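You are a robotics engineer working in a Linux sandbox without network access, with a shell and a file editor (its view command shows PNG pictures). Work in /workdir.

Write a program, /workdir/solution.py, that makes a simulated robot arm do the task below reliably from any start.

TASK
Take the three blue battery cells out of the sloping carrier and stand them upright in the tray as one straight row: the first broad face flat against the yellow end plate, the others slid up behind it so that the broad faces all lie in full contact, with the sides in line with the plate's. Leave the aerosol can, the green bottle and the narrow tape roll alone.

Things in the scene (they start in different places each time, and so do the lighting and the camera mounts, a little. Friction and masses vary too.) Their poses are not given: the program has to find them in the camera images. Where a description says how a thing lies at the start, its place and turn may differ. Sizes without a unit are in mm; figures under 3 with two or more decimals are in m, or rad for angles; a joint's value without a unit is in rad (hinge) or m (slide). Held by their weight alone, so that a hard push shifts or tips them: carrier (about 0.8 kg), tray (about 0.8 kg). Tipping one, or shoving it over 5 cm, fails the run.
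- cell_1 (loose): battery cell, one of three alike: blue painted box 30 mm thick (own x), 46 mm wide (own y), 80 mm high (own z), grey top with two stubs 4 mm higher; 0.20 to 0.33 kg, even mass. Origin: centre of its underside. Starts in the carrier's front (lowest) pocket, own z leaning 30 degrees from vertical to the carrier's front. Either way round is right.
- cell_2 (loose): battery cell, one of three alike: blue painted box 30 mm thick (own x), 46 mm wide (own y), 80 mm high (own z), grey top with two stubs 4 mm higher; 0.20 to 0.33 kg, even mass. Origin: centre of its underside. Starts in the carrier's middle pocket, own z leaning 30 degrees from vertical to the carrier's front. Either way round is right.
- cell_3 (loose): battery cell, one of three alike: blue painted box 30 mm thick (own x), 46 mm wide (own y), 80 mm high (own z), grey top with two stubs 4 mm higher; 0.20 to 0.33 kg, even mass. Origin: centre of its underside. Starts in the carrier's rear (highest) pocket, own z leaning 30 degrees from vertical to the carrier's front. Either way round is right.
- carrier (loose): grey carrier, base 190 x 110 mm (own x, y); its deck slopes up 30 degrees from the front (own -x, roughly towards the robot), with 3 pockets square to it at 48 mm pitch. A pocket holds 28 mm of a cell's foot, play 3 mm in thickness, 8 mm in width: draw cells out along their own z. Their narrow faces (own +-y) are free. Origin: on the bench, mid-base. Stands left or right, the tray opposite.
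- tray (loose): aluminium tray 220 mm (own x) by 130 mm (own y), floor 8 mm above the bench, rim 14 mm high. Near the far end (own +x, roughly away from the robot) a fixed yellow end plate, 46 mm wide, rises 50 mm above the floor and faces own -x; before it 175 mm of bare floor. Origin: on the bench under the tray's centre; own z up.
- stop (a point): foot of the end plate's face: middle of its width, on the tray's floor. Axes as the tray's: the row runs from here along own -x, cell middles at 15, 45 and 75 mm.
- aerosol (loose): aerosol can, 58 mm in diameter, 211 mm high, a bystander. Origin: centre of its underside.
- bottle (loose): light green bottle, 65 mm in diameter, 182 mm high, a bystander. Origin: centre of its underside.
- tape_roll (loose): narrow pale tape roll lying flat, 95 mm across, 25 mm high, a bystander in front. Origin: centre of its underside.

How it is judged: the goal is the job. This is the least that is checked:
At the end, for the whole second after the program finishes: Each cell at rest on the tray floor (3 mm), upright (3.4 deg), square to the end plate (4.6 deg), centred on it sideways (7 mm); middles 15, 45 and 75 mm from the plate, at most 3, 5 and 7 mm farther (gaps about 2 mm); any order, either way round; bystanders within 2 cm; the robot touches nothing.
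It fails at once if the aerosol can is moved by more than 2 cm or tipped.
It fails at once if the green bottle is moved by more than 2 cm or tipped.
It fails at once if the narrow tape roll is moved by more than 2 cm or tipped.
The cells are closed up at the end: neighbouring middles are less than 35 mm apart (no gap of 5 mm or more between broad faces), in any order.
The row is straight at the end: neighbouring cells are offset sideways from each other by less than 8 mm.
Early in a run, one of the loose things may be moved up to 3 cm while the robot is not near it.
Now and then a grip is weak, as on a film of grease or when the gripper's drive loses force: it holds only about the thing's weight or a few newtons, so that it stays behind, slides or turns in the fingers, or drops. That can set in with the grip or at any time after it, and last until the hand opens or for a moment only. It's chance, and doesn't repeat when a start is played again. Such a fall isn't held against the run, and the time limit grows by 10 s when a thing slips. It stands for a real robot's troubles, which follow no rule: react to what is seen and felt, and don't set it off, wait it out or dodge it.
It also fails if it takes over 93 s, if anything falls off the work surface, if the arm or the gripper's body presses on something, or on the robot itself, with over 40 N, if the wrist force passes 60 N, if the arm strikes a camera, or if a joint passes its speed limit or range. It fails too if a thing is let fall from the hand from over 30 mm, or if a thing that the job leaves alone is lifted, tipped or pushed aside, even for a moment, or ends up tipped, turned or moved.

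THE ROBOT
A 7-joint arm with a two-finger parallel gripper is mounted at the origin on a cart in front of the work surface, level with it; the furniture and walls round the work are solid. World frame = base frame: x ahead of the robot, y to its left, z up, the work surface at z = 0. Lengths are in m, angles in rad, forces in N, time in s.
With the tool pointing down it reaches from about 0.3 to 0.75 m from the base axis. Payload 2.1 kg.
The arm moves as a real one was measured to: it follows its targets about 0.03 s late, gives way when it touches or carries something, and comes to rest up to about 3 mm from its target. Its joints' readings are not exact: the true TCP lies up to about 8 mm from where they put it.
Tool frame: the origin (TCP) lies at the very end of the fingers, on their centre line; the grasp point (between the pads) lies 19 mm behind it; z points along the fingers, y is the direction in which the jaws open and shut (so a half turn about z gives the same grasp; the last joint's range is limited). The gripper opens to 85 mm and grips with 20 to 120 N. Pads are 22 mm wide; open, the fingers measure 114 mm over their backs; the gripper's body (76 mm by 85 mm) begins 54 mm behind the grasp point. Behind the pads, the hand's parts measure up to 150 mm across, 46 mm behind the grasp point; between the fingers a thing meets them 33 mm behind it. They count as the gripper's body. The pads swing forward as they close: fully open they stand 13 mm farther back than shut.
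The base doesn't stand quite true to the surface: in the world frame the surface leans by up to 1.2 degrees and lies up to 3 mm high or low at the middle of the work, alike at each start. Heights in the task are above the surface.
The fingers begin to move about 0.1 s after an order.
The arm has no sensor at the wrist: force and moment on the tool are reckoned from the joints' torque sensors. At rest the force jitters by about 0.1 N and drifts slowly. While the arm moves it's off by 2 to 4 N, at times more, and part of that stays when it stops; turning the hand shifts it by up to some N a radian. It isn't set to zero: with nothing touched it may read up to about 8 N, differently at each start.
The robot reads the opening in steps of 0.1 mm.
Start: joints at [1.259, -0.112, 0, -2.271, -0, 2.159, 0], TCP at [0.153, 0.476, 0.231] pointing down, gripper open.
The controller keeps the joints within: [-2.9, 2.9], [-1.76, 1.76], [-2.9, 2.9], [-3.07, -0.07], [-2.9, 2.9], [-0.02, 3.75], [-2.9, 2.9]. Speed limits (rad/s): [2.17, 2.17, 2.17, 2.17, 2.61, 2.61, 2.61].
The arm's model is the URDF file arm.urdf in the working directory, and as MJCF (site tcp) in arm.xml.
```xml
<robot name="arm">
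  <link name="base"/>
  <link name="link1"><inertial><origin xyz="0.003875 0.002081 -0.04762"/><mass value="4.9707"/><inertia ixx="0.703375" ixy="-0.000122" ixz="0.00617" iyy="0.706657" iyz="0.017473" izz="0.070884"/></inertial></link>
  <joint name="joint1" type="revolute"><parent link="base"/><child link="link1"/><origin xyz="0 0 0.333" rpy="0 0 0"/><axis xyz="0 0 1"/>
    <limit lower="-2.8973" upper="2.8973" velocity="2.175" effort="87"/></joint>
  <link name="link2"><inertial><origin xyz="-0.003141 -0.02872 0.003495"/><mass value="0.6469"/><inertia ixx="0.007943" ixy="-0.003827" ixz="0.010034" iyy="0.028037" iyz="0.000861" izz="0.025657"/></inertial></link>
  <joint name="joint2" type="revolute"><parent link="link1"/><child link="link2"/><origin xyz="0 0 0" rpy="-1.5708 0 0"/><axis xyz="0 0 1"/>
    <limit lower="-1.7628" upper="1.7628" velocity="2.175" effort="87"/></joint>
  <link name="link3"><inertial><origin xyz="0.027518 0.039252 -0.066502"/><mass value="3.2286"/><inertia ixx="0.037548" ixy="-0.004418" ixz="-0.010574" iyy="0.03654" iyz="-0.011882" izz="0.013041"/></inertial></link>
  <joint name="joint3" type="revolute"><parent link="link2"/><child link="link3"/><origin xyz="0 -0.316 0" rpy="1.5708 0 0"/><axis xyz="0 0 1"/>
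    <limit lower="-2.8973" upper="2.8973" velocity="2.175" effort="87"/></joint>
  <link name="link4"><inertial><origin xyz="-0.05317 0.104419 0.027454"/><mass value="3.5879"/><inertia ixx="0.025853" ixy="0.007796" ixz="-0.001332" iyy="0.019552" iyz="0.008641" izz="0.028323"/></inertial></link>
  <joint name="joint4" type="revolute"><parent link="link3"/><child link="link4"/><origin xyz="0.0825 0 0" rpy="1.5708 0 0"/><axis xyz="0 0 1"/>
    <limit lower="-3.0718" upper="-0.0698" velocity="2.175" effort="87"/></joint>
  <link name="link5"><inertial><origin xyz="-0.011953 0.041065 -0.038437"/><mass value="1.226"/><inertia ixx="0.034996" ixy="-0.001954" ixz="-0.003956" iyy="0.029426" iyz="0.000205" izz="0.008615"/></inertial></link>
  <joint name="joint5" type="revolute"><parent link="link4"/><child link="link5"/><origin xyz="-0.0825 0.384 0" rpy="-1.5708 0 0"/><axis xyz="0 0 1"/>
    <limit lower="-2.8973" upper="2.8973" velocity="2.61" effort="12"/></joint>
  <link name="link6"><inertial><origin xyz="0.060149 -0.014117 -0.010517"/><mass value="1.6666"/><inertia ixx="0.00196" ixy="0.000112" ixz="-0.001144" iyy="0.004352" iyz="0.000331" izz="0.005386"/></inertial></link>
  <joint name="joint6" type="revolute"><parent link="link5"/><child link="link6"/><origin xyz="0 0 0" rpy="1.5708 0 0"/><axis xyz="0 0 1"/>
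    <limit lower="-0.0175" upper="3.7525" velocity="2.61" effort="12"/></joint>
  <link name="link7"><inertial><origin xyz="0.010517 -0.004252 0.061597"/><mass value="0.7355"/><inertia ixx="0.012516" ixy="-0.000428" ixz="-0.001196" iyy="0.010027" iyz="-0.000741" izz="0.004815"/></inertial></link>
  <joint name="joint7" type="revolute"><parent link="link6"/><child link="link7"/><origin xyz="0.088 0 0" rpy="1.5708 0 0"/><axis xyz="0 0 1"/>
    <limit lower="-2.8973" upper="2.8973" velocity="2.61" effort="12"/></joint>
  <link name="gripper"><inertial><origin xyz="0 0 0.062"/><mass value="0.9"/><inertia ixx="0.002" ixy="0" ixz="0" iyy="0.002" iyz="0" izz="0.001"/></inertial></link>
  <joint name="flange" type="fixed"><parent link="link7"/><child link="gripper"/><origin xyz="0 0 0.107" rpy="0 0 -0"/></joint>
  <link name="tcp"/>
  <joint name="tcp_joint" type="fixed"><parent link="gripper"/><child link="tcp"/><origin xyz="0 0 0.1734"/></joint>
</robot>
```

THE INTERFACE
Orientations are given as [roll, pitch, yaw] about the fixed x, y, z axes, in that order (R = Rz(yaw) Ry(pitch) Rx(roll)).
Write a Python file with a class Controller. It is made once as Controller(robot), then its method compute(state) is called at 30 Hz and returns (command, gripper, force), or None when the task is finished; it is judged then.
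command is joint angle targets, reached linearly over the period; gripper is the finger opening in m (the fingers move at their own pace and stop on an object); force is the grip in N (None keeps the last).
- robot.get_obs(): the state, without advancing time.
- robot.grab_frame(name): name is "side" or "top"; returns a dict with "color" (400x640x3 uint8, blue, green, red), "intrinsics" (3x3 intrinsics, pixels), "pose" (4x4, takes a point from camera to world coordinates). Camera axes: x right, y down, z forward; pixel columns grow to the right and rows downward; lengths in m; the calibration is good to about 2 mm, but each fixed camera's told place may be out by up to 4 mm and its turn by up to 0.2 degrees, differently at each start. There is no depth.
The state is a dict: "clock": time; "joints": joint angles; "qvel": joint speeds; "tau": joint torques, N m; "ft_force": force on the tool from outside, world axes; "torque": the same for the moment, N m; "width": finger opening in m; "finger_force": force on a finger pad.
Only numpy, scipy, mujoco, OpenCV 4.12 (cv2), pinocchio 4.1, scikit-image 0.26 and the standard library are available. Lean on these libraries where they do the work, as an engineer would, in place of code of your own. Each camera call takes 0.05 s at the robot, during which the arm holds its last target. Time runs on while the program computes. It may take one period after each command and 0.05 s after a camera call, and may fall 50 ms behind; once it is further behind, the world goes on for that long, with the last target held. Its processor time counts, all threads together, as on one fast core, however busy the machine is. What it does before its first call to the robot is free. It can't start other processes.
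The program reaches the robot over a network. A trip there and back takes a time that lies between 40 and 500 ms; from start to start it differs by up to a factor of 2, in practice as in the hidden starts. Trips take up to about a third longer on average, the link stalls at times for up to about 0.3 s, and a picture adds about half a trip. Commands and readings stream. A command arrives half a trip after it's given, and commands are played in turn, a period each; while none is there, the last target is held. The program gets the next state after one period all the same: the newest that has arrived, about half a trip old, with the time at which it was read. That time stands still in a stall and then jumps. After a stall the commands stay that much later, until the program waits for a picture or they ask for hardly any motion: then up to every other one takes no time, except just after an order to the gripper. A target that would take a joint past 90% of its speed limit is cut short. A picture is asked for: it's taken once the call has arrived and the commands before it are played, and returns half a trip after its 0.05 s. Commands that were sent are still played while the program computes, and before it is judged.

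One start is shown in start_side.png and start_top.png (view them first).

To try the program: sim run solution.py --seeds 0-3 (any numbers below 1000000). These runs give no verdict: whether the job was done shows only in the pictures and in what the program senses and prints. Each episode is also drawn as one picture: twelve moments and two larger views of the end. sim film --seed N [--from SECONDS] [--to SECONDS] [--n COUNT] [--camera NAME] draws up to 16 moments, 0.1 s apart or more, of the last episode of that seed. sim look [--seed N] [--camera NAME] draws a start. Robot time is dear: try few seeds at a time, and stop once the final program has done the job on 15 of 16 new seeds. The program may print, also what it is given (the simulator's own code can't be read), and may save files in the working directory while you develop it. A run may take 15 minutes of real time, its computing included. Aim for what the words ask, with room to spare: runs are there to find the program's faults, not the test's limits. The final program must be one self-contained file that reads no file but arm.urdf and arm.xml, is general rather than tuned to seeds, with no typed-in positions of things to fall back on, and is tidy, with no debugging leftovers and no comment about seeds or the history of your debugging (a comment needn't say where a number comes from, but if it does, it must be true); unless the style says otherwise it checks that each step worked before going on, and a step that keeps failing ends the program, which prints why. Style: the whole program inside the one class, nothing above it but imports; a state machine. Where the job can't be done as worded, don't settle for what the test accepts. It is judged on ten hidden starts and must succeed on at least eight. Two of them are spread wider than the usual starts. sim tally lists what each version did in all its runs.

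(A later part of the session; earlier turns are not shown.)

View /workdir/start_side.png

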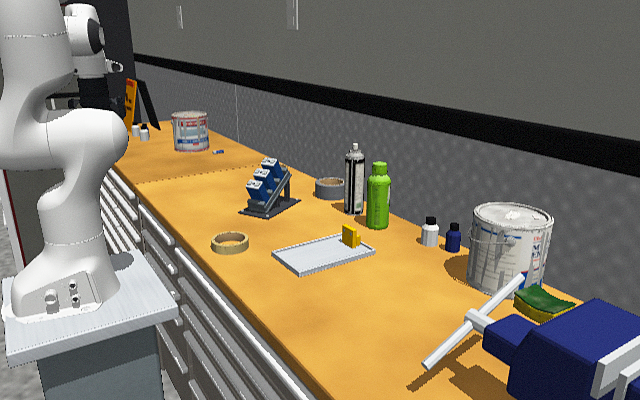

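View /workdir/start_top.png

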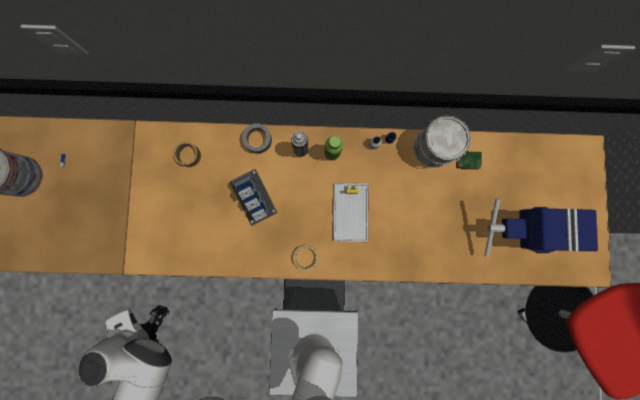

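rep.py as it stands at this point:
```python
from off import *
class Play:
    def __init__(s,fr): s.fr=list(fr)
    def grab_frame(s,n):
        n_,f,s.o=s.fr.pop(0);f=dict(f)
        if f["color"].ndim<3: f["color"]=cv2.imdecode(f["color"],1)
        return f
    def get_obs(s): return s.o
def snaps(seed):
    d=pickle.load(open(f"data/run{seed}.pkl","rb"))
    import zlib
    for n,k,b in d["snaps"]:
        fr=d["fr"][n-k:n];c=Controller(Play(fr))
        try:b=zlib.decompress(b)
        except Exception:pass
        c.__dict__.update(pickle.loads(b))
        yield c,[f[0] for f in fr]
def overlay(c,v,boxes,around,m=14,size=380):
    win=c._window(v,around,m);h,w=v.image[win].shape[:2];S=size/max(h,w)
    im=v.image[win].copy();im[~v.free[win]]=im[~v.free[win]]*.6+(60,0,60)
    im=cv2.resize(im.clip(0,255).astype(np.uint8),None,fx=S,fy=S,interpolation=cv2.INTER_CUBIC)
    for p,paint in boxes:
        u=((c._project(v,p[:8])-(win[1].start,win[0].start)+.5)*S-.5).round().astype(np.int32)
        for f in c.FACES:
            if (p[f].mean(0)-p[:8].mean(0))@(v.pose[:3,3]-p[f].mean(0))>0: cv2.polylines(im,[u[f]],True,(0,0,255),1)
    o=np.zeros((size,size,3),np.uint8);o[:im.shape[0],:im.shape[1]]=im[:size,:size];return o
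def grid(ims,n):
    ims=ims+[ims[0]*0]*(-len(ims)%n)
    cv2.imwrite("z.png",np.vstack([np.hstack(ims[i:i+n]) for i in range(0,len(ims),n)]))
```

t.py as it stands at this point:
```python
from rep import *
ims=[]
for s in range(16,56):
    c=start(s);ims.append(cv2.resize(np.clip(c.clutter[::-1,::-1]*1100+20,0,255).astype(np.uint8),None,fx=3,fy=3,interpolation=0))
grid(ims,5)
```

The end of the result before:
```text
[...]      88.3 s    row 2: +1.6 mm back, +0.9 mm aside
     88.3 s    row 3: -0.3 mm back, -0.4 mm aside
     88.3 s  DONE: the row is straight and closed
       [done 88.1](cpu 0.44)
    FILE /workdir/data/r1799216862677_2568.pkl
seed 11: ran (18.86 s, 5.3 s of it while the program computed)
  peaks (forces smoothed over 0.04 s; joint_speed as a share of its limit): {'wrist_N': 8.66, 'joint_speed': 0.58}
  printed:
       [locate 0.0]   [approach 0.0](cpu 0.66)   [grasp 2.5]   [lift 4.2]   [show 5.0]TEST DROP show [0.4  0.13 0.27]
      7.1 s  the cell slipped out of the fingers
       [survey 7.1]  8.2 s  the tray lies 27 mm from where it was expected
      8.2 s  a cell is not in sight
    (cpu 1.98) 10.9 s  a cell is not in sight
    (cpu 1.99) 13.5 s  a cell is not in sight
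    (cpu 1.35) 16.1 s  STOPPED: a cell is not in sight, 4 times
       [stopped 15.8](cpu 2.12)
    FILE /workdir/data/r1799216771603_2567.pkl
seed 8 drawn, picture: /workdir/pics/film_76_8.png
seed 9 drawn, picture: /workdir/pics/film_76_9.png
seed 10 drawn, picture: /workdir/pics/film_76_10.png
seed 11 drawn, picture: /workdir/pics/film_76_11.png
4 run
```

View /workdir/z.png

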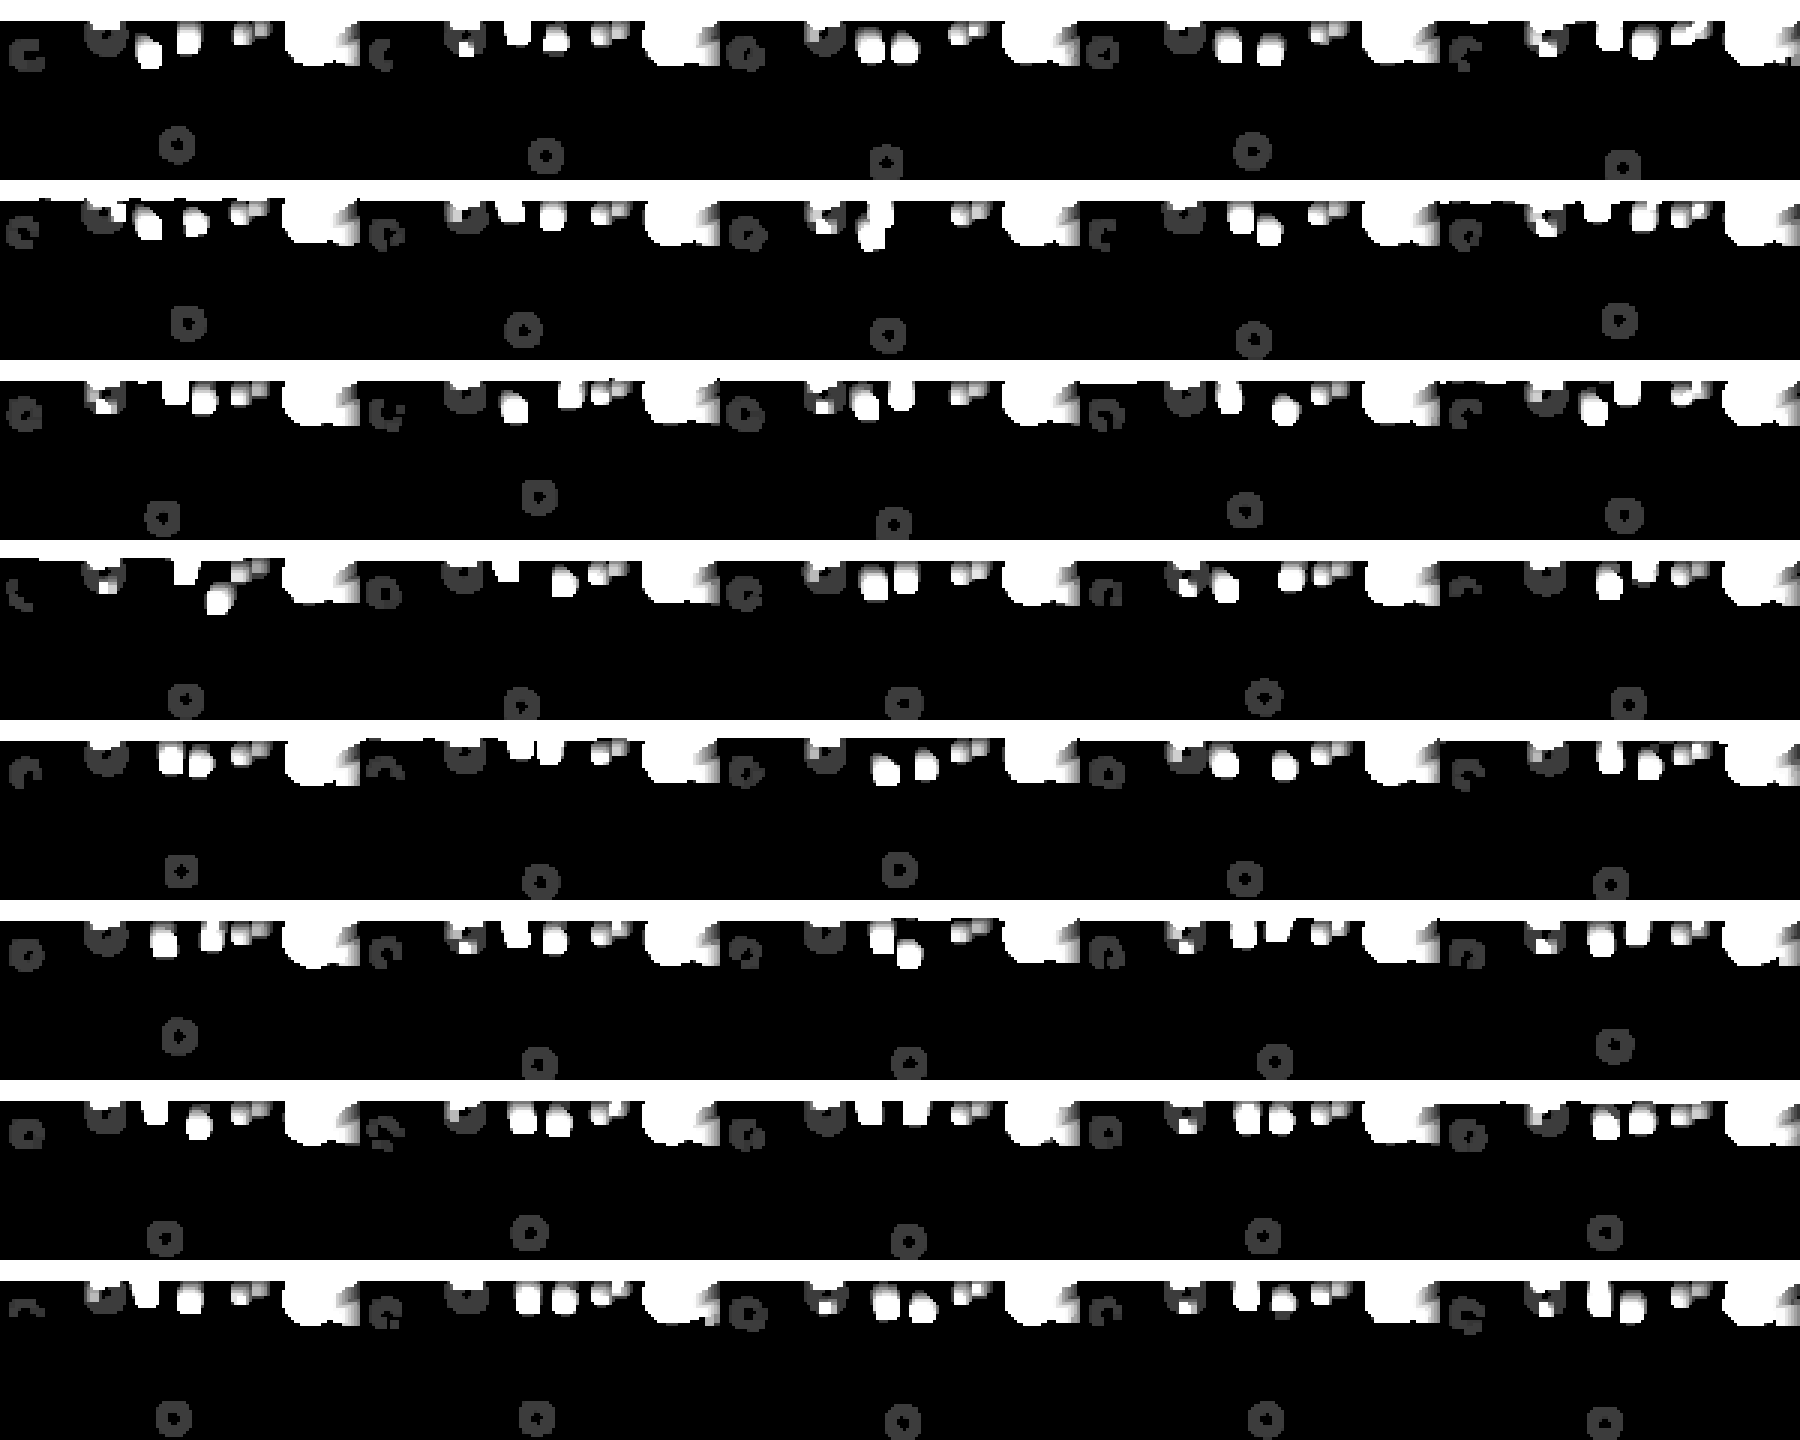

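```bash
cd /workdir; cat > t.py <<'E'
from rep import *
ims=[]
for seed,lo,hi in ((8,21,23),(11,8,14),(10,23,25),(10,47,49),(9,8,9)):
  for i,(c,names) in enumerate(snaps(seed)):
    if lo<c.obs["clock"]<hi:
        v=c._look(names);t=c.obs["clock"];print(seed,t,np.round(c._blue_spots(v,c._scene())[:4],3))
        c._update_scene(v,True);b=c._cells(c.loose)[1::3]
        for w in v:
            im=overlay(c,w,b,[c._box((.25,-.1,0),(.6,.35,.1))] if seed in(8,11) else b+c._carrier_boxes(c.carrier)[:1],4,470);cv2.putText(im,"%d %s %.0f"%(seed,c.state,t),(3,15),0,.5,(255,255,255));ims.append(im)
grid(ims,4)
L=pickle.load(open(f"data/run10.pkl","rb"))["log"]
for l in L[::3]:
    if 26.2<l["clock"]<28.5:print(l["state"],"%.2f"%l["clock"],(l["pc"]*1e3).round(1),((l["pm"]-l["pc"])*1e3).round(1),(l["ft_force"]).round(1),round(l["width"],4))
E
python t.py
```

View /workdir/z.png

```text
8 21.8833 [[0.281 0.122 0.047]
 [0.402 0.103 0.045]
 [0.485 0.252 0.043]]
 21.9 s    row 1: -0.0 mm back, -2.7 mm aside
 21.9 s    loose cell at [0.253 0.078 0.073], axis [ 0.61  0.63 -0.48]
11 8.2417 [[ 0.259  0.228  0.034]
 [ 0.493 -0.063  0.046]
 [ 0.614  0.19   0.042]]
  8.2 s  the tray lies 27 mm from where it was expected
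11 10.8667 [[0.509 0.048 0.044]
 [0.41  0.117 0.045]]
11 13.5 [[ 0.259  0.228  0.034]
 [ 0.495 -0.061  0.046]]
10 23.9833 [[ 0.532 -0.021  0.017]
 [ 0.496 -0.077  0.046]
 [ 0.531 -0.021  0.033]]
 24.0 s    row 1: +1.4 mm back, +1.3 mm aside
 24.0 s    loose cell at [ 0.556 -0.05   0.018], axis [-0.64  0.76  0.  ]
10 47.85 []
 47.9 s    row 1: +1.4 mm back, +1.4 mm aside
 47.9 s    loose cell at [ 0.554 -0.404  0.021], axis [-0.17  0.99 -0.01]
9 8.5667 [[ 0.336 -0.244  0.049]
 [ 0.454 -0.268  0.048]
 [ 0.488 -0.148  0.046]
 [ 0.667 -0.106  0.044]]
  8.6 s    loose cell at [ 0.373 -0.183  0.021], axis [-0.69 -0.73  0.02]
grasp 26.26 [548.6 -39.9  65.1] [ 1.8 -0.5 -0.4] [5.4 4.8 1.9] 0.082
grasp 26.27 [546.8 -38.   55.5] [ 3.6 -2.5  9.8] [5.5 4.6 1.8] 0.082
grasp 26.46 [544.8 -36.   44.9] [ 3.4 -4.8 22.3] [5.  5.1 1.6] 0.082
grasp 26.56 [542.8 -33.9  34.3] [ 4.3 -6.4 29.3] [6.1 4.8 3.6] 0.082
grasp 26.66 [540.9 -31.8  23.7] [ 4.1 -6.3 29.1] [5.7 5.6 2.4] 0.082
grasp 26.76 [538.9 -29.7  13.1] [ 3.6 -5.6 25.8] [4.3 5.8 0.9] 0.082
grasp 26.86 [537.5 -28.3   5.9] [ 3.4 -5.  22.3] [3.4 6.7 2. ] 0.082
grasp 26.96 [537.4 -28.2   5.2] [ 1.7 -3.4 14.1] [3.6 4.9 2.9] 0.082
grasp 27.06 [537.4 -28.2   5.2] [-0.4 -1.4  3.9] [2.6 5.6 2. ] 0.082
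grasp 27.16 [537.4 -28.2   5.2] [-1.2 -0.3 -2.9] [3.7 5.6 1.1] 0.082
grasp 27.26 [537.4 -28.2   5.2] [-0.3 -0.3 -1.9] [4.2 5.6 2.4] 0.0814
grasp 27.36 [537.4 -28.2   5.2] [ 0.7 -0.4 -0.1] [4.2 5.6 3.1] 0.0684
grasp 27.46 [537.4 -28.2   5.2] [ 0.2 -0.3 -0.2] [3.8 6.  2.3] 0.0539
grasp 27.56 [537.4 -28.2   5.2] [ 1.  -0.4  1.5] [5.9 5.2 2. ] 0.045
lift 27.66 [537.4 -28.2   5.3] [-0.2 -0.3 -0.1] [ 1.9  3.3 26.8] 0.045
lift 27.76 [537.4 -28.2   5.2] [-0.1 -0.3  0.2] [4.4 5.3 4.6] 0.045
lift 27.86 [537.4 -28.1   5.2] [-0.1 -0.3  0.2] [4.5 5.7 2.5] 0.045
lift 27.96 [537.4 -28.1   5.2] [-0.1 -0.3  0.2] [4.4 5.6 2.9] 0.045
lift 28.06 [537.4 -28.1   5.2] [-0.2 -0.3  0.1] [4.5 5.8 2.3] 0.0497
lift 28.16 [537.4 -28.1   5.2] [-0.2 -0.3  0. ] [4.4 5.8 2.6] 0.0642
lift 28.26 [537.4 -28.1   5.2] [-0.2 -0.3  0. ] [4.5 5.7 2.5] 0.078
lift 28.36 [537.9 -28.7   7.9] [-0.8  0.2 -2.7] [4.6 5.9 2.6] 0.082
lift 28.46 [539.8 -30.6  17.5] [ -2.4   2.1 -12.1] [4.2 6.3 2. ] 0.082
```

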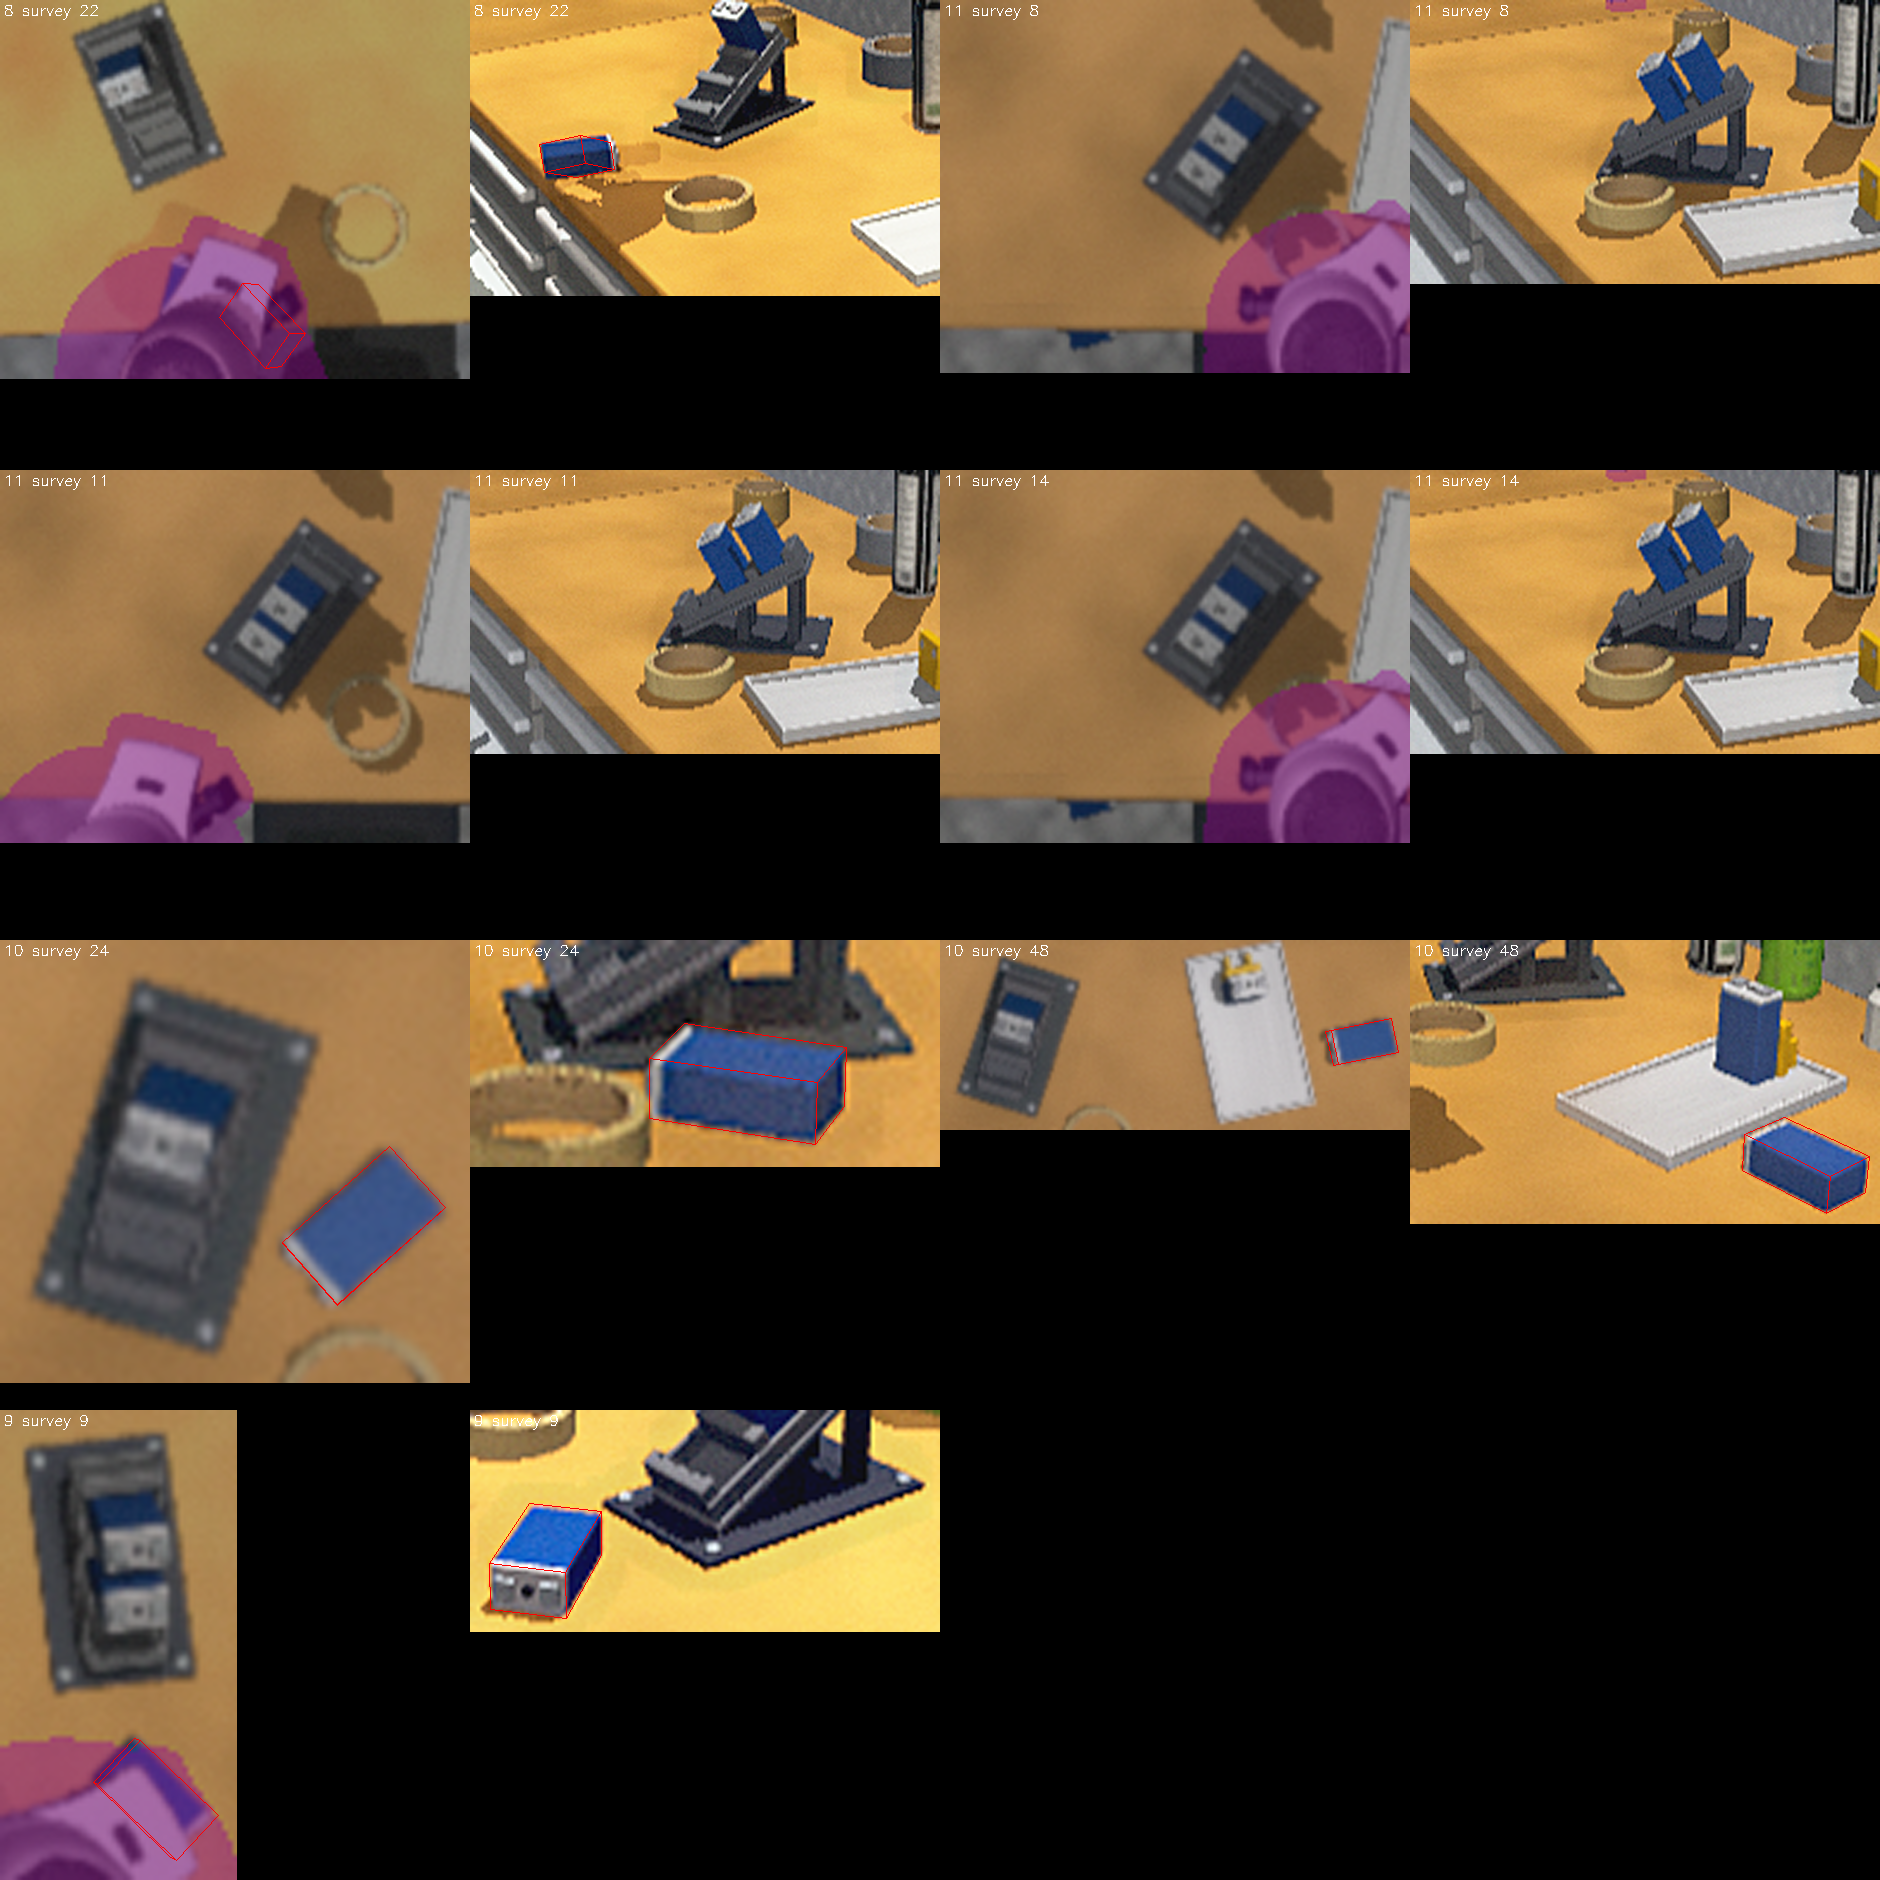

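```bash
cd /workdir; cat > t.py <<'E'
from rep import *
import itertools
c=Controller(None);c.bias
for seed in range(11):
  L=pickle.load(open(f"data/run{seed}.pkl","rb"))["log"]
  for k,g in itertools.groupby(L,key=lambda l:l["state"]):
    g=list(g)
    if k!="slide":continue
    g=g[8:];ax=g[0]["ax"][:,0];F=np.array([-l["ft_force"]@ax for l in g]);F-=np.median(F[10:25])
    V=np.array([((c._tool(l["joints"]+l["qvel"]*.01)-c._tool(l["joints"]))[:3,3]@ax)*1e5 for l in g])
    if seed in(4,8,0,6,10):print(seed,"F"," ".join("%2d"%round(x*5) for x in F[14:]));print("  V"," ".join("%2d"%round(x) for x in V[14:]))
E
python t.py
```

```text
0 F -3 -2 -1  0 -1 -1  1  2  5  4  6  7  7  7  7  9  7  6  6  6  4  5  5  6  6  7  7  9  7  8 16 14 18 19 17 18 19 17 17 17
  V 15 16 15 15 14 13 13 13 13 14 14 14 15 15 14 14 14 14 14 13 14 13 14 14 14 13 14 14 14 14  3  0  0  2  7  7  3  0  0  0
0 F -1 -2 -2 -1 -1 -1  0  1  1  0  0 -1 -1 -1 -1 -1 -1 -1 -1 -1 -2 -4 -4 -4 -5 -5 -4 -4 -6 -4 -4 -5 -4 -2 -4 -5 -4 -3 -1 -1 -1  0  0  6  9 10 10  9  7  8  7  8  7  7  8  6
  V  8 11 14 14 15 16 15 15 14 14 14 13 13 14 14 13 13 13 13 13 14 12 10 10 11 13 14 15 15 15 14 14 14 14 13 14 14 14 13 11 12 13 12 -2  0  2  7 13 17 16 16 16 15 14 11  6
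0 F  0 -1 -1 -1 -1  0  0  1  1  2  2  2  2  1  1  0 -1 -2 -2 -1 -2 -1 -1 -1 -1 -1 -1  0  0  1  1  1  0  1  1  3  2  3  6  5  6 16 14 17 16 17 16 15 13 12  9  6
  V 15 14 14 15 14 14 14 14 13 13 14 14 14 13 14 14 14 14 14 14 14 14 14 14 14 14 14 14 14 14 14 14 14 14 12 10 10 11 10 11 12  3 -1  0  3 10 15 16 13  1 -1 -1
4 F  1  0  0  0 -1 -1  1  0  0  2  2  2  2  2  4  3  3  3  4  3  3  2  1  0 -2 -1 -1 -2 -3 -3 -2 -2 -2  5  3  6  7  8  7  7  6  4  4  5  5  5  3  4  3  4  4  4  5  5  4
  V 14 15 14 14 14 13 13 13 13 14 14 15 14 14 14 14 14 14 14 14 14 14 14 14 14 14 14 14 14 14 15 14 14  3  1  2  5  9 14 17 18 17 15 14 13 10  8  4  0  0  0  0  0  0  0
4 F  0  0  0  0  0 -2  0  0  1  0  0  1  0 -1  2  2  2  2  2  3  4  4  6  7  6  6  7  7  8  8  8  9 10 10 12 16 16 16 17 16 15 13
  V 15 15 14 14 13 14 14 14 14 14 14 13 14 14 14 14 14 14 14 14 14 14 14 14 13 14 14 14 14 14 12 11 11  9 11 -2  1 -1  0  0  0 -1
4 F  1  0 -2  0 -2 -1  1  0  0  0  0  1  1  1  0  1  3  3  3  2  2  3  4  4  3  2  1  1  0  1  2  1  0  1  4  9  7 13 16 19 16 16 14 14 14  9
  V 15 15 16 15 14 14 13 14 12 13 14 14 14 15 14 14 14 14 14 14 13 14 14 14 14 14 13 14 14 14 14 14 14 12  9  0 -1  1  0  3  7  8  7  2  0 -1
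6 F  2  1 -1  0  0  0 -2  0 -1 -1 -2 -1  0  2 -1  2  2  1  3  2  2  2  4  8  8  8  8  8 14 13 16 16 14 13 11  9  9  8
  V 14 15 15 15 13 14 13 13 14 14 14 14 14 14 14 14 14 14 14 14 14 14 10 -4 -4 -4 -4 -4  1  1  3  8 13 17 18 16  6  1
6 F  0  2  0  0  0  1 -1 -1 -2 -1 -2 -2 -1 -1 -1 -2 -1 -1  0 -1 -1  0  0  0  0  1 -1  0  1 -1  0  2  4  5  5  7  8 12 14 17 22 22 20 18 21 17
  V 14 13 14 15 14 15 14 14 13 13 14 14 14 13 15 14 14 14 14 14 13 14 14 14 14 14 13 14 14 14 13 12  9  9 10 13 14  7 -3  2 -1  1  5  2  0 -2
6 F  0  0 -1  1  2  1  0  1  1 -1 -3 -3 -4 -4 -5 -3 -6 -6 -5 -5 -5 -6 -6 -6 -6 -5 -3 -3 -1  1  2  2  0  9  5 11 11 12  9  9  9  8  8 -1 -5
  V 15 15 15 15 14 14 14 14 14 13 13 14 14 13 15 14 14 15 14 14 14 14 14 13 13 14 11  9  9  7  7  9 11  2  0 -1  0  3  8  8  5  0  0 -4 -3
8 F -1  0 -2 -1  0 -2  0 -1  0  0  0  0 -1  1  0  1  3  4  5  2  0  0  2  1 -1 -1  2  0 -1  0  0 -2 -2  7  2  7  8  8  8  8  8  9  7  7  5  6  8  7  7  6  4  4  5  4
  V 16 13 13 13 15 15 15 14 13 13 13 13 14 14 14 14 14 14 14 15 14 14 14 14 14 14 14 14 13 14 14 14 15  1  2  1  3 10 16 19 18 16 14 12 12 12 13 14 13 11  7  4  1  0
10 F  1  1  1 -1  0 -1  0  0  1  1  0  1  1 -1  0  0 -1 -1  0  1  0 -1 -1 -1 -1 -1 -1  1  1  2  1  6  8 10 10 10  8  7  7  7  6  6  5  5
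  V 14 14 13 13 13 13 14 14 14 15 14 14 14 14 14 14 13 14 14 14 14 14 14 14 14 14  0 -1  3  8 13  6  2  2  8 13 16 17 17 16 13  7  0 -1
10 F  0 -2 -2 -1  0  1  0  0  0  0 -1  0  2  1  0  0  0  2  1  1  1  2 -1 -2  0 -1  1  0  0  0  3  3  3 10  9 15 14 13 11 10  9  7  8  6
  V 11 11 11 13 14 15 15 15 14 14 14 14 13 14 14 14 14 14 14 14 14 14 14 14 14 14 14 14 14 11  9 10 11  1  3  2  6 10 15 14 10  4  0  1
10 F  1  0 -2 -1  0  0  0  0  1 -1  0  0  1  1  2  2  2  1  2  2  2  2  3  2  2  3  4  3  1  1  0 -1 -1  0  0  5  8  9 14 15 15 14 11 11 11 12 10
  V 15 14 14 14 14 14 14 14 14 14 14 14 14 15 14 14 14 14 14 14 14 14 14 15 13 14 14 14 14 14 14 14 14 14 12  6 -4  3  1  4  9 10 10  5  0  0 -1
```

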